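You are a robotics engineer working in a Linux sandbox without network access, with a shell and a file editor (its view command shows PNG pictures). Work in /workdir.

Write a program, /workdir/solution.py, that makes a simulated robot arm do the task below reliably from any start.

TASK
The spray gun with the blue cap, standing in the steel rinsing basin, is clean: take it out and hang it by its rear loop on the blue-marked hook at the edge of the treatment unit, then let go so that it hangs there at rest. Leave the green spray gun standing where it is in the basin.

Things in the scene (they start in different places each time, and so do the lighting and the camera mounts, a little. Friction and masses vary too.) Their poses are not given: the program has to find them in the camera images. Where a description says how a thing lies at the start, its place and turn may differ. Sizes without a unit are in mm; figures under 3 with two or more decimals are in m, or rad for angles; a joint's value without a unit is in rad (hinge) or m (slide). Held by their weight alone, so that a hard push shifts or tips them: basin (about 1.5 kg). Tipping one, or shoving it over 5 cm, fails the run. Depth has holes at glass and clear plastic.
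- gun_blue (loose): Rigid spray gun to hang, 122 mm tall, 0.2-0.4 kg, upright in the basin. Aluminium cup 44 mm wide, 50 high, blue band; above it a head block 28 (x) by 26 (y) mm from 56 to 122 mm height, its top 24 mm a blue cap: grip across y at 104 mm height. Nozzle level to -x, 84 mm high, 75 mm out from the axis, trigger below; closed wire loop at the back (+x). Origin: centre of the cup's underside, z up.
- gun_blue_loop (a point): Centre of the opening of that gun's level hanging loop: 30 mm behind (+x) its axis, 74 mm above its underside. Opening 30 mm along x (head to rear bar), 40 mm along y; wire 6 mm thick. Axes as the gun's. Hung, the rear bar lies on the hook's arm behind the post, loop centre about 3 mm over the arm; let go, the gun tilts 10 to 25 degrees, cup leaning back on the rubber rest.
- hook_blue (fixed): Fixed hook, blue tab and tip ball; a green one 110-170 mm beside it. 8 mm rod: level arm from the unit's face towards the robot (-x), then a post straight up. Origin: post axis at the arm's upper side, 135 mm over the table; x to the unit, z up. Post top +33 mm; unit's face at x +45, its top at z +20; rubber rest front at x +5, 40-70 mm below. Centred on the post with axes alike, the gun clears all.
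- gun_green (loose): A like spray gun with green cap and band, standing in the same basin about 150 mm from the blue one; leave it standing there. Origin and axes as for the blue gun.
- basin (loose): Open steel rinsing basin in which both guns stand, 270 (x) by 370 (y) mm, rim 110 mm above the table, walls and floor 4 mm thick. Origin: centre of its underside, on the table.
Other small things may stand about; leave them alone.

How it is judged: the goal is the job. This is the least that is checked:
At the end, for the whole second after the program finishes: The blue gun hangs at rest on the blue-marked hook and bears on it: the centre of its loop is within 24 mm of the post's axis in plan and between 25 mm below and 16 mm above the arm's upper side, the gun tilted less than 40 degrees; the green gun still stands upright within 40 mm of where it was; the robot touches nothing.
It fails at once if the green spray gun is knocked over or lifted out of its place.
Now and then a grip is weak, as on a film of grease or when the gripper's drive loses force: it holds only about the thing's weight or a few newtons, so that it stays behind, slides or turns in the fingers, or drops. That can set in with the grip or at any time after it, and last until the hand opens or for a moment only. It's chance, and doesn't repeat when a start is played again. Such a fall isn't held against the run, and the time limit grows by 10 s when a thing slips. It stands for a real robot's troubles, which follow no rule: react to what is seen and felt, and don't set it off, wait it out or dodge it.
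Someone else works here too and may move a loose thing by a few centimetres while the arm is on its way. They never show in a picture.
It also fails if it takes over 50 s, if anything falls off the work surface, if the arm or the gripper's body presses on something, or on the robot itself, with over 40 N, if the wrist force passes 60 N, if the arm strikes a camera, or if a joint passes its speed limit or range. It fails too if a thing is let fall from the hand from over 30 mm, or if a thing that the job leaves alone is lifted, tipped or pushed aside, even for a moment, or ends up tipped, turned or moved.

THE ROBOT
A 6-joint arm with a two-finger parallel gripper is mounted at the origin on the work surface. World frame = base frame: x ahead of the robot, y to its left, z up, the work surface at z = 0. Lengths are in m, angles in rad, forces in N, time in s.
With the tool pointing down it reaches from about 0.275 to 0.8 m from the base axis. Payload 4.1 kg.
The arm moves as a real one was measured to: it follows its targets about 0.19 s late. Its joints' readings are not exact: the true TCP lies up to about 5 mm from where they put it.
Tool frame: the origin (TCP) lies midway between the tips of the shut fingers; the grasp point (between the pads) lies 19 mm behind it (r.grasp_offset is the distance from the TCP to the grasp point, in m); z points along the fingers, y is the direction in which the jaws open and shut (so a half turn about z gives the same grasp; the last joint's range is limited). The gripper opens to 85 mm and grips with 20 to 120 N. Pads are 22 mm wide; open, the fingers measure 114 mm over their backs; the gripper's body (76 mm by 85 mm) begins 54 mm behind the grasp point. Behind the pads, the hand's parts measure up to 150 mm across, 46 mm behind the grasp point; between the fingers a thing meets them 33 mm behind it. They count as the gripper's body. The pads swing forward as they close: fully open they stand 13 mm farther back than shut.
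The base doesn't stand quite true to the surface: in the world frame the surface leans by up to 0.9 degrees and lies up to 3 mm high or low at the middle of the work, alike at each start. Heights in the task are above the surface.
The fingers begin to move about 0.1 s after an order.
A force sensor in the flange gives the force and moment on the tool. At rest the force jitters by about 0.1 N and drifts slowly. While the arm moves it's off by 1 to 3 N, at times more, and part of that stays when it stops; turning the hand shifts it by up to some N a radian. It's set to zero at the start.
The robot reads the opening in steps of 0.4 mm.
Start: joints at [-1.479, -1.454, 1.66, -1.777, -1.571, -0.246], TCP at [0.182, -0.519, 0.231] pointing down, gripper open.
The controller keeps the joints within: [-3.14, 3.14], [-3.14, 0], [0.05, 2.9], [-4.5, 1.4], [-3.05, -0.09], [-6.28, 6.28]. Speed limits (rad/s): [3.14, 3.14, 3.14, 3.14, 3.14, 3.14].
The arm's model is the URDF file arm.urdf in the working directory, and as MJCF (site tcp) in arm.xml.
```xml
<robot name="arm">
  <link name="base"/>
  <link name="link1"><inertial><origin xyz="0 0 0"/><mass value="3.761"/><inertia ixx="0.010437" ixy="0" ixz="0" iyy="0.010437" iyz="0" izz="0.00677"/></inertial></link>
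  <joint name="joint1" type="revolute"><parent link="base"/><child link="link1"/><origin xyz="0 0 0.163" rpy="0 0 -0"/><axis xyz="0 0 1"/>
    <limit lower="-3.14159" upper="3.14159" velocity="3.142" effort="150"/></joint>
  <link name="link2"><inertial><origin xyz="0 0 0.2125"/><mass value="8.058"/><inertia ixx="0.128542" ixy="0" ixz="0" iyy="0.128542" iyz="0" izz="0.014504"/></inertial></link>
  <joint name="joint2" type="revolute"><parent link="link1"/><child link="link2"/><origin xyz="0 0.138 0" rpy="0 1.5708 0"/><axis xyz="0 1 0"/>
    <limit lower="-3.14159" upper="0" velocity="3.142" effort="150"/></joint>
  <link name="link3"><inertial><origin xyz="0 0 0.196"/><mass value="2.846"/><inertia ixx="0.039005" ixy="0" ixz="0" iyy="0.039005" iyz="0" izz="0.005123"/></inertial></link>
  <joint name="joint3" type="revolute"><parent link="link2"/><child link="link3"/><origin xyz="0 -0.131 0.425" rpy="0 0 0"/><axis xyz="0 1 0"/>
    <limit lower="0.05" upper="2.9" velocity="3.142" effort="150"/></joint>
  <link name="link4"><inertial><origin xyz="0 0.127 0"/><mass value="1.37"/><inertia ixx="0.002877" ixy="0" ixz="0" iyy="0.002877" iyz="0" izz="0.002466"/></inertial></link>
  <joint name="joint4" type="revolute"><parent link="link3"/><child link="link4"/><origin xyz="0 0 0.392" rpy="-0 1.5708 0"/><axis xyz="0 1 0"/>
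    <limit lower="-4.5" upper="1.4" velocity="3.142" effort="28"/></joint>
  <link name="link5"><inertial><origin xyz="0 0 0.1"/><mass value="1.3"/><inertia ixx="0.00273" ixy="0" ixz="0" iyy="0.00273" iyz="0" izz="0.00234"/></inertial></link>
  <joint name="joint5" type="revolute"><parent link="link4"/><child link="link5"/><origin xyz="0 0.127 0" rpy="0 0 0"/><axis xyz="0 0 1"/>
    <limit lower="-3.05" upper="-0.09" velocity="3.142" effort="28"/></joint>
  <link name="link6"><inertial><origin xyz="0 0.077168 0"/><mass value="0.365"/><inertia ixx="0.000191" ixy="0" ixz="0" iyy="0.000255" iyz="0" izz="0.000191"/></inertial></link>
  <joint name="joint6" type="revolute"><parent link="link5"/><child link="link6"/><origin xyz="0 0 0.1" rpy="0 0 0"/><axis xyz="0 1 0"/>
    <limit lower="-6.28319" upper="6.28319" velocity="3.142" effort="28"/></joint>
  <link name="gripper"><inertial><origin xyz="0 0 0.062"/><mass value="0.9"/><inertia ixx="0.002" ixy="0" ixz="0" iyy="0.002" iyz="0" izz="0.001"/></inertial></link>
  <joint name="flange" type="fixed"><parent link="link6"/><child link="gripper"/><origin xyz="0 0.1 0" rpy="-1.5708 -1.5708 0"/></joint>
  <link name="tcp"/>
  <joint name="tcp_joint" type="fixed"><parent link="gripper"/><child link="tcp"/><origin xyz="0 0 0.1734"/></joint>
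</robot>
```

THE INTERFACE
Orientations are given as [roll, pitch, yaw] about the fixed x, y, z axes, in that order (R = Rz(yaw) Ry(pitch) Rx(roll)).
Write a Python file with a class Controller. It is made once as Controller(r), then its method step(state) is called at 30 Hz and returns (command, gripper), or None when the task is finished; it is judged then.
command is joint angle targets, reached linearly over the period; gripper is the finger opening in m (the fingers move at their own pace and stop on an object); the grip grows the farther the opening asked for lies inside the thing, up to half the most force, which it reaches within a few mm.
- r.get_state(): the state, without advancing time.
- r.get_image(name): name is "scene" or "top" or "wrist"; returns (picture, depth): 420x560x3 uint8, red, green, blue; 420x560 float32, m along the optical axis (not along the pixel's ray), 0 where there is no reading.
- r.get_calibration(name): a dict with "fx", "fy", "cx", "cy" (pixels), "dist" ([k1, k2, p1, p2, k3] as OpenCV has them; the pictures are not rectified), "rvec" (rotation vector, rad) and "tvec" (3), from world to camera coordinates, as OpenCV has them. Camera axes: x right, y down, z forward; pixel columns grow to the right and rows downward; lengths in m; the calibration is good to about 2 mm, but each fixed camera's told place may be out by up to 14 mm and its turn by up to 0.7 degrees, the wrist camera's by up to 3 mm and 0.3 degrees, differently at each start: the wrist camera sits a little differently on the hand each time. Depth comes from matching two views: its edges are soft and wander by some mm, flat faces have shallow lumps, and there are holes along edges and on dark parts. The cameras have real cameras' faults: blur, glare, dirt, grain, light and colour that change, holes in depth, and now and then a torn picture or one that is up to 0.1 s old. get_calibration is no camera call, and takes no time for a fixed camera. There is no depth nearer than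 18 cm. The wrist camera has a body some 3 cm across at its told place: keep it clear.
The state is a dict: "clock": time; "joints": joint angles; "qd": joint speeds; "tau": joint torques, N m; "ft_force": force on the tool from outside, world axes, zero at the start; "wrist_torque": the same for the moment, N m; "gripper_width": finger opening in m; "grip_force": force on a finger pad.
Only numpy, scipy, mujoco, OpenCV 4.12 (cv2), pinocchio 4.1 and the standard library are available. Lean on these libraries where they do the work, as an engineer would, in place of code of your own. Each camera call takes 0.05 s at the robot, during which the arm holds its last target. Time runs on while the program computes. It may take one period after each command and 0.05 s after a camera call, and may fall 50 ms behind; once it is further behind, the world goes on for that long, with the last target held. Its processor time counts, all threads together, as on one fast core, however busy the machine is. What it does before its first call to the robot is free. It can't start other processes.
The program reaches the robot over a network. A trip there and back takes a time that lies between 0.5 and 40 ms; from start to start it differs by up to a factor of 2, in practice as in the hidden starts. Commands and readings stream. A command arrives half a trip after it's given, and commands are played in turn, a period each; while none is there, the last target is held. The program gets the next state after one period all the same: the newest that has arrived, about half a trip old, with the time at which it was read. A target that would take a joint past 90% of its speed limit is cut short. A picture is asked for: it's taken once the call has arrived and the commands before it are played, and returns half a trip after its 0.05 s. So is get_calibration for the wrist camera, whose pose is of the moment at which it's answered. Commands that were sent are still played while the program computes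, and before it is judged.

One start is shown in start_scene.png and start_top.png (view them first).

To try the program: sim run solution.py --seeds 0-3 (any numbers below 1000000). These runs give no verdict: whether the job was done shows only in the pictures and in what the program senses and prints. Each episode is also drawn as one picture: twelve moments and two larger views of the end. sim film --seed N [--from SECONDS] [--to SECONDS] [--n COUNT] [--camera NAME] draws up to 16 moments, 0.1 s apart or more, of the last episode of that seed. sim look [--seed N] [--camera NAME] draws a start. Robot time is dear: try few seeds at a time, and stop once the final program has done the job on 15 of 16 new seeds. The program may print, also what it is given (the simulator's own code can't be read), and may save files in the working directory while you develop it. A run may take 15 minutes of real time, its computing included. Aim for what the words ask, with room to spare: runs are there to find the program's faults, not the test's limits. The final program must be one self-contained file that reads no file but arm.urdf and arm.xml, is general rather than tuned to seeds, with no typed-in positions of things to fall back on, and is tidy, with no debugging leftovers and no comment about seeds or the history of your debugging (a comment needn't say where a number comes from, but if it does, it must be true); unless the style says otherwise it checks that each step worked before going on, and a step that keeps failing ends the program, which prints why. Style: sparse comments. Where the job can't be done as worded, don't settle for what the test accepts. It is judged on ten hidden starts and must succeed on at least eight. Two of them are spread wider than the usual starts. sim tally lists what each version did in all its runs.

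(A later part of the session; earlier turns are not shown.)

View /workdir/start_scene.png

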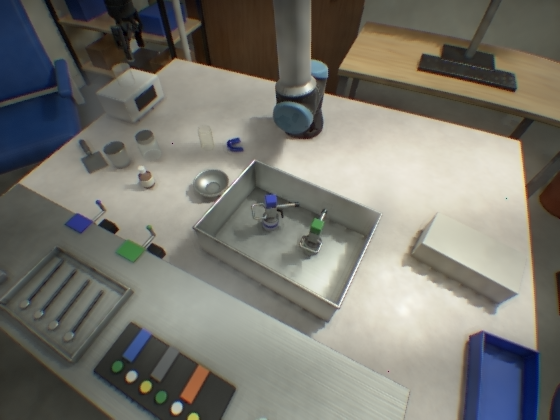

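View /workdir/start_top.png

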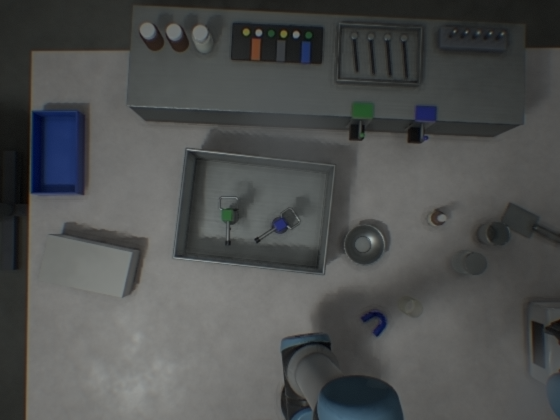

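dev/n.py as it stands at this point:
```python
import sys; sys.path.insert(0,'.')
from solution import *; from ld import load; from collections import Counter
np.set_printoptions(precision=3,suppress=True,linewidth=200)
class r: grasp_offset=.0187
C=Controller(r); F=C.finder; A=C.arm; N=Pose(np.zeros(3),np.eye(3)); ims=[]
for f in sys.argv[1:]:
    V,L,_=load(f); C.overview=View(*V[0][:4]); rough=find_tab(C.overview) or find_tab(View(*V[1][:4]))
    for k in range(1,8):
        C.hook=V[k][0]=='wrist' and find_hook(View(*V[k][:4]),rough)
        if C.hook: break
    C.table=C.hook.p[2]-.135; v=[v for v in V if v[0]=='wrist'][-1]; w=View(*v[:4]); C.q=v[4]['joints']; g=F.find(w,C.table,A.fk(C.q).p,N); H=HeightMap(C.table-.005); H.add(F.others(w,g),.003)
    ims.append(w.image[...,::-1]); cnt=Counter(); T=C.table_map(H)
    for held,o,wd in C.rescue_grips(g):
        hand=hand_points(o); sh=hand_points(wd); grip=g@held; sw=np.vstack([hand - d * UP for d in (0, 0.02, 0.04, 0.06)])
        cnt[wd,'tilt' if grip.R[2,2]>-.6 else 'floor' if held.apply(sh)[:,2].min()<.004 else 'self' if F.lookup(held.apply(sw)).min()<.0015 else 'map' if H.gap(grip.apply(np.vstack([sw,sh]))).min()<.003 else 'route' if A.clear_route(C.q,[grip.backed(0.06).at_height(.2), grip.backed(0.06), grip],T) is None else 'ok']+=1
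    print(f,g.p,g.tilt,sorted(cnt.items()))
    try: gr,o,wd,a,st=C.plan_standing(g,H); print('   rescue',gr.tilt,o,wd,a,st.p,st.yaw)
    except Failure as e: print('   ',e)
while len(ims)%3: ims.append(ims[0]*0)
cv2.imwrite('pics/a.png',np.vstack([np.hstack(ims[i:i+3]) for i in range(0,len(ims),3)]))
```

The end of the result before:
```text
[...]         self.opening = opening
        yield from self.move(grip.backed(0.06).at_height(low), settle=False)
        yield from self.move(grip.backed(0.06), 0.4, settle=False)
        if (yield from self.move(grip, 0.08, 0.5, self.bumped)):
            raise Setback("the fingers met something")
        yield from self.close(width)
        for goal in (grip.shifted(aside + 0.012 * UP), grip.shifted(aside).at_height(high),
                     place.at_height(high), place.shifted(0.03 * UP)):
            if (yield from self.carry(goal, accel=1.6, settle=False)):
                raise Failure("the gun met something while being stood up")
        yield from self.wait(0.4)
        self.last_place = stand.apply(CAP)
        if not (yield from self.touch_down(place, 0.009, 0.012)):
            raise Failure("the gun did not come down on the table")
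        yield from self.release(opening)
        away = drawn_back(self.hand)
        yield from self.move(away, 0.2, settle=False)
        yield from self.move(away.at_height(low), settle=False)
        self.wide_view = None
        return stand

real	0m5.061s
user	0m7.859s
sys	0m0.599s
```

```bash
cd /workdir; sim run solution.py --seeds 100-115 | tee /tmp/final.txt | grep -v -e printed -e drawn; cat > dev/mont.py <<'E'
import re,cv2,numpy as np,sys
ims=[]
for s,f in re.findall(r'seed (\d+) drawn, picture: (\S+)',open(sys.argv[1]).read()):
    im=cv2.resize(cv2.imread(f)[675:],None,fx=.53,fy=.53,interpolation=cv2.INTER_AREA); cv2.putText(im,s,(5,40),0,.8,(0,0,255),2); ims.append(im)
print(len(ims))
while len(ims)%3: ims.append(ims[0]*0)
cv2.imwrite('pics/a.png',np.vstack([np.hstack(ims[i:i+3]) for i in range(0,len(ims),3)]))
E
python dev/mont.py /tmp/final.txt
```

View /workdir/pics/a.png

```text
seed 100: ran (20.64 s, 0.31 s of it while the program computed)
  peaks (forces smoothed over 0.04 s; joint_speed as a share of its limit): {'wrist_N': 4.45, 'joint_speed': 0.67}
     19.1 s  the gun hangs at rest on the blue hook
seed 101: ran (21.28 s, 0.47 s of it while the program computed)
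  peaks (forces smoothed over 0.04 s; joint_speed as a share of its limit): {'wrist_N': 4.91, 'joint_speed': 0.72}
     19.8 s  the gun hangs at rest on the blue hook
seed 102: ran (21.53 s, 0.27 s of it while the program computed)
  peaks (forces smoothed over 0.04 s; joint_speed as a share of its limit): {'wrist_N': 4.87, 'joint_speed': 0.7}
     20.0 s  the gun hangs at rest on the blue hook
seed 103: ran (21.92 s, 0.48 s of it while the program computed)
  peaks (forces smoothed over 0.04 s; joint_speed as a share of its limit): {'wrist_N': 4.65, 'joint_speed': 0.72}
     20.4 s  the gun hangs at rest on the blue hook
seed 104: ran (21.41 s, 0.29 s of it while the program computed)
  peaks (forces smoothed over 0.04 s; joint_speed as a share of its limit): {'wrist_N': 4.83, 'joint_speed': 0.68}
     20.0 s  the gun hangs at rest on the blue hook
seed 105: ran (21.08 s, 0.28 s of it while the program computed)
  peaks (forces smoothed over 0.04 s; joint_speed as a share of its limit): {'wrist_N': 4.45, 'joint_speed': 0.72}
     19.6 s  the gun hangs at rest on the blue hook
seed 106: ran (21.37 s, 0.34 s of it while the program computed)
  peaks (forces smoothed over 0.04 s; joint_speed as a share of its limit): {'wrist_N': 3.68, 'joint_speed': 0.72}
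     19.9 s  the gun hangs at rest on the blue hook
seed 107: ran (21.22 s, 0.33 s of it while the program computed)
  peaks (forces smoothed over 0.04 s; joint_speed as a share of its limit): {'wrist_N': 5.0, 'joint_speed': 0.73}
     19.8 s  the gun hangs at rest on the blue hook
seed 108: ran (21.72 s, 0.31 s of it while the program computed)
  peaks (forces smoothed over 0.04 s; joint_speed as a share of its limit): {'wrist_N': 4.34, 'joint_speed': 0.72}
     20.2 s  the gun hangs at rest on the blue hook
seed 109: ran (20.72 s, 0.23 s of it while the program computed)
  peaks (forces smoothed over 0.04 s; joint_speed as a share of its limit): {'wrist_N': 4.31, 'joint_speed': 0.67}
     19.3 s  the gun hangs at rest on the blue hook
seed 110: ran (20.16 s, 0.33 s of it while the program computed)
  peaks (forces smoothed over 0.04 s; joint_speed as a share of its limit): {'wrist_N': 4.41, 'joint_speed': 0.43}
     18.7 s  the gun hangs at rest on the blue hook
seed 111: ran (21.47 s, 0.23 s of it while the program computed)
  peaks (forces smoothed over 0.04 s; joint_speed as a share of its limit): {'wrist_N': 5.1, 'joint_speed': 0.7}
     20.0 s  the gun hangs at rest on the blue hook
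seed 112: ran (22.06 s, 0.25 s of it while the program computed)
  peaks (forces smoothed over 0.04 s; joint_speed as a share of its limit): {'wrist_N': 5.85, 'joint_speed': 0.71}
     20.5 s  the gun hangs at rest on the blue hook
seed 113: ran (21.57 s, 0.28 s of it while the program computed)
  peaks (forces smoothed over 0.04 s; joint_speed as a share of its limit): {'wrist_N': 5.07, 'joint_speed': 0.71}
     20.1 s  the gun hangs at rest on the blue hook
seed 114: ran (20.53 s, 0.33 s of it while the program computed)
  peaks (forces smoothed over 0.04 s; joint_speed as a share of its limit): {'wrist_N': 4.19, 'joint_speed': 0.41}
     19.0 s  the gun hangs at rest on the blue hook
seed 115: ran (21.27 s, 0.39 s of it while the program computed)
  peaks (forces smoothed over 0.04 s; joint_speed as a share of its limit): {'wrist_N': 5.76, 'joint_speed': 0.71}
     19.7 s  the gun hangs at rest on the blue hook
16 run
16
```

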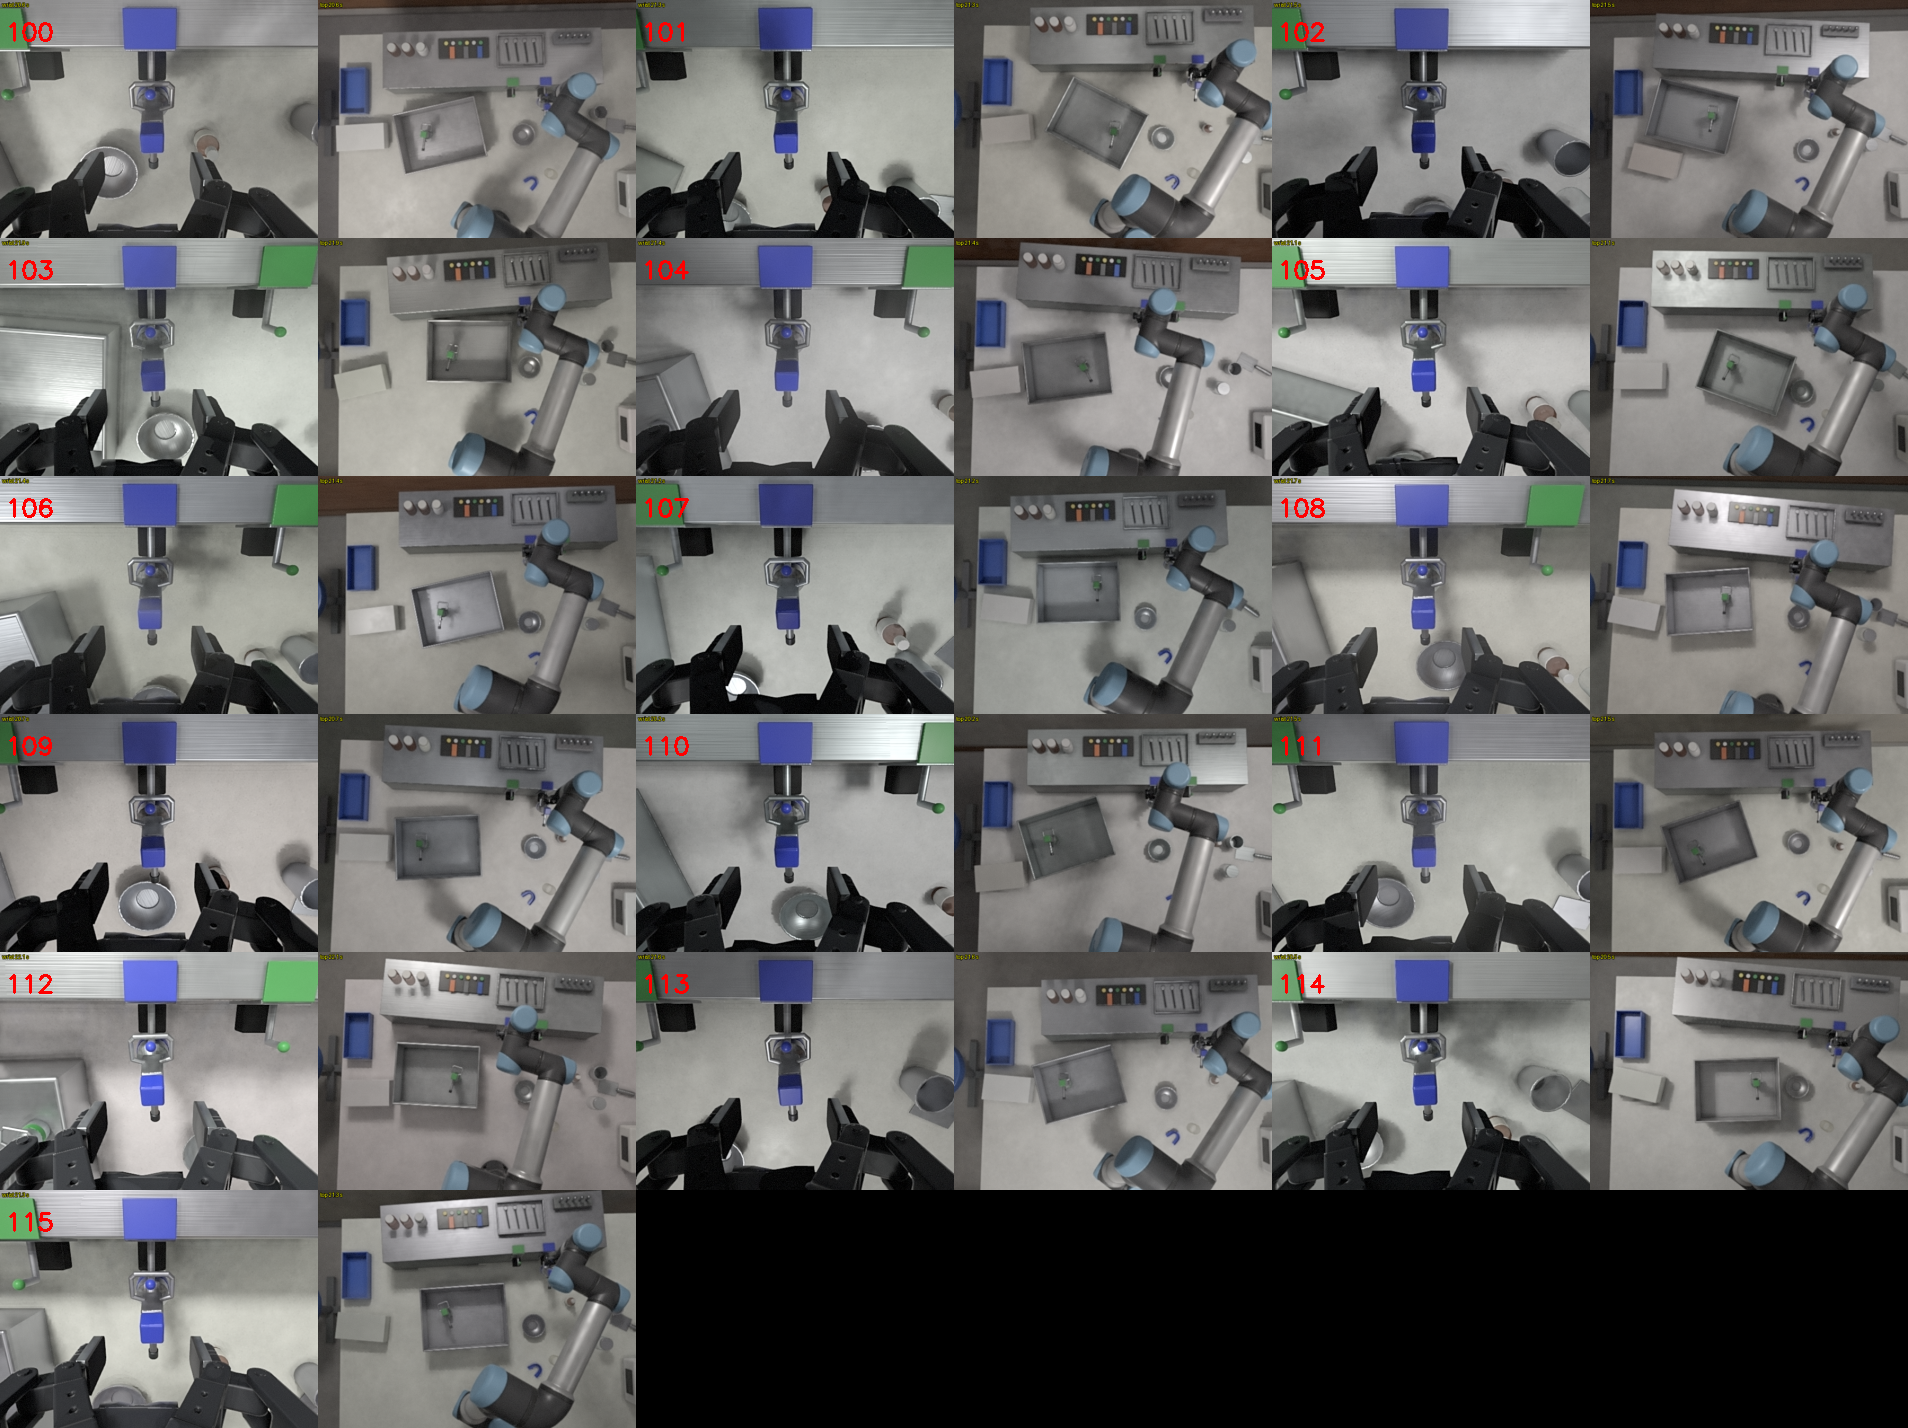

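```bash
cd /workdir; python - <<'E'
import ast,re
s=open('solution.py').read(); t=ast.parse(s)
names=[a.asname or a.name for n in ast.walk(t) if isinstance(n,(ast.Import,ast.ImportFrom)) for a in n.names]+[n.name for n in ast.walk(t) if isinstance(n,ast.FunctionDef)]+re.findall(r'\b[A-Z_]{3,}\b',s)
print('unused:',{n for n in names if len(re.findall(r'\b'+n+r'\b',s))<2}, len(s.splitlines()))
E
grep -n -i -e '#' -e seed -e 'open(' solution.py; sim tally; rm -rf data __pycache__
```

```text
unused: {'MORPH_OPEN', 'MORPH_ELLIPSE', '__matmul__'} 936
30:# Gun frame.
35:CAP_EDGES = np.array([[0.0133, 0.0, 0.099], [-0.0133, 0.0, 0.121]])  # as the wrist camera sees them
37:HAND_ON_GUN = np.diag([1.0, -1.0, -1.0])  # wrist camera on the loop's side
39:# Hook frame.
41:SEAT = np.array([-0.0035, 0.0, 0.003])  # loop centre; cup and rear bar then clear the post equally
43:# Heights over the table.
45:CARRY_HEIGHT = 0.160  # of the gun's underside
46:CLEAR_HEIGHT = 0.195  # of the TCP, as are the next two
550:    # Sensing and moving
668:    # Finding things
738:    # Taking and hanging
841:    # Standing a fallen gun up
versions 1-1: 6 runs
version 2, dev/base.py: 4 runs, on seeds 0-3; peak wrist force 1 N, highest fall 0 mm, largest shift of a thing to be left alone 0 mm
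version 3, dev/run.py: 4 runs, on seeds 0-3; peak wrist force 6 N, highest fall 3 mm, largest shift of a thing to be left alone 0 mm
version 4, dev/run.py: 10 runs, on seeds 4-13; peak wrist force 9 N, highest fall 3 mm, largest shift of a thing to be left alone 0 mm
version 5, dev/run.py: 6 runs, on seeds 20-25; peak wrist force 5 N, highest fall 126 mm, largest shift of a thing to be left alone 10 mm
version 6, dev/run.py: 4 runs, on seeds 30-33; peak wrist force 30 N, highest fall 2 mm, largest shift of a thing to be left alone 0 mm
version 7, dev/run.py: 6 runs, on seeds 34-39; peak wrist force 37 N, highest fall 137 mm, largest shift of a thing to be left alone 15 mm
version 8, dev/run.py: 3 runs, on seeds 30-32; peak wrist force 6 N, highest fall 3 mm, largest shift of a thing to be left alone 0 mm
version 9, dev/run.py: 6 runs, on seeds 34-39; peak wrist force 63 N, highest fall 140 mm, largest shift of a thing to be left alone 8 mm
version 10, dev/run.py: 2 runs, on seeds 31,36; peak wrist force 6 N, highest fall 2 mm, largest shift of a thing to be left alone 0 mm
version 11, dev/run.py: 6 runs, on seeds 38-43; peak wrist force 11 N, highest fall 127 mm, largest shift of a thing to be left alone 9 mm
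version 12, dev/run.py: 6 runs, on seeds 44-49; peak wrist force 17 N, highest fall 10 mm, largest shift of a thing to be left alone 0 mm
version 13, solution.py as it stands: 16 runs, on seeds 100-115; peak wrist force 6 N, highest fall 3 mm, largest shift of a thing to be left alone 0 mm
```

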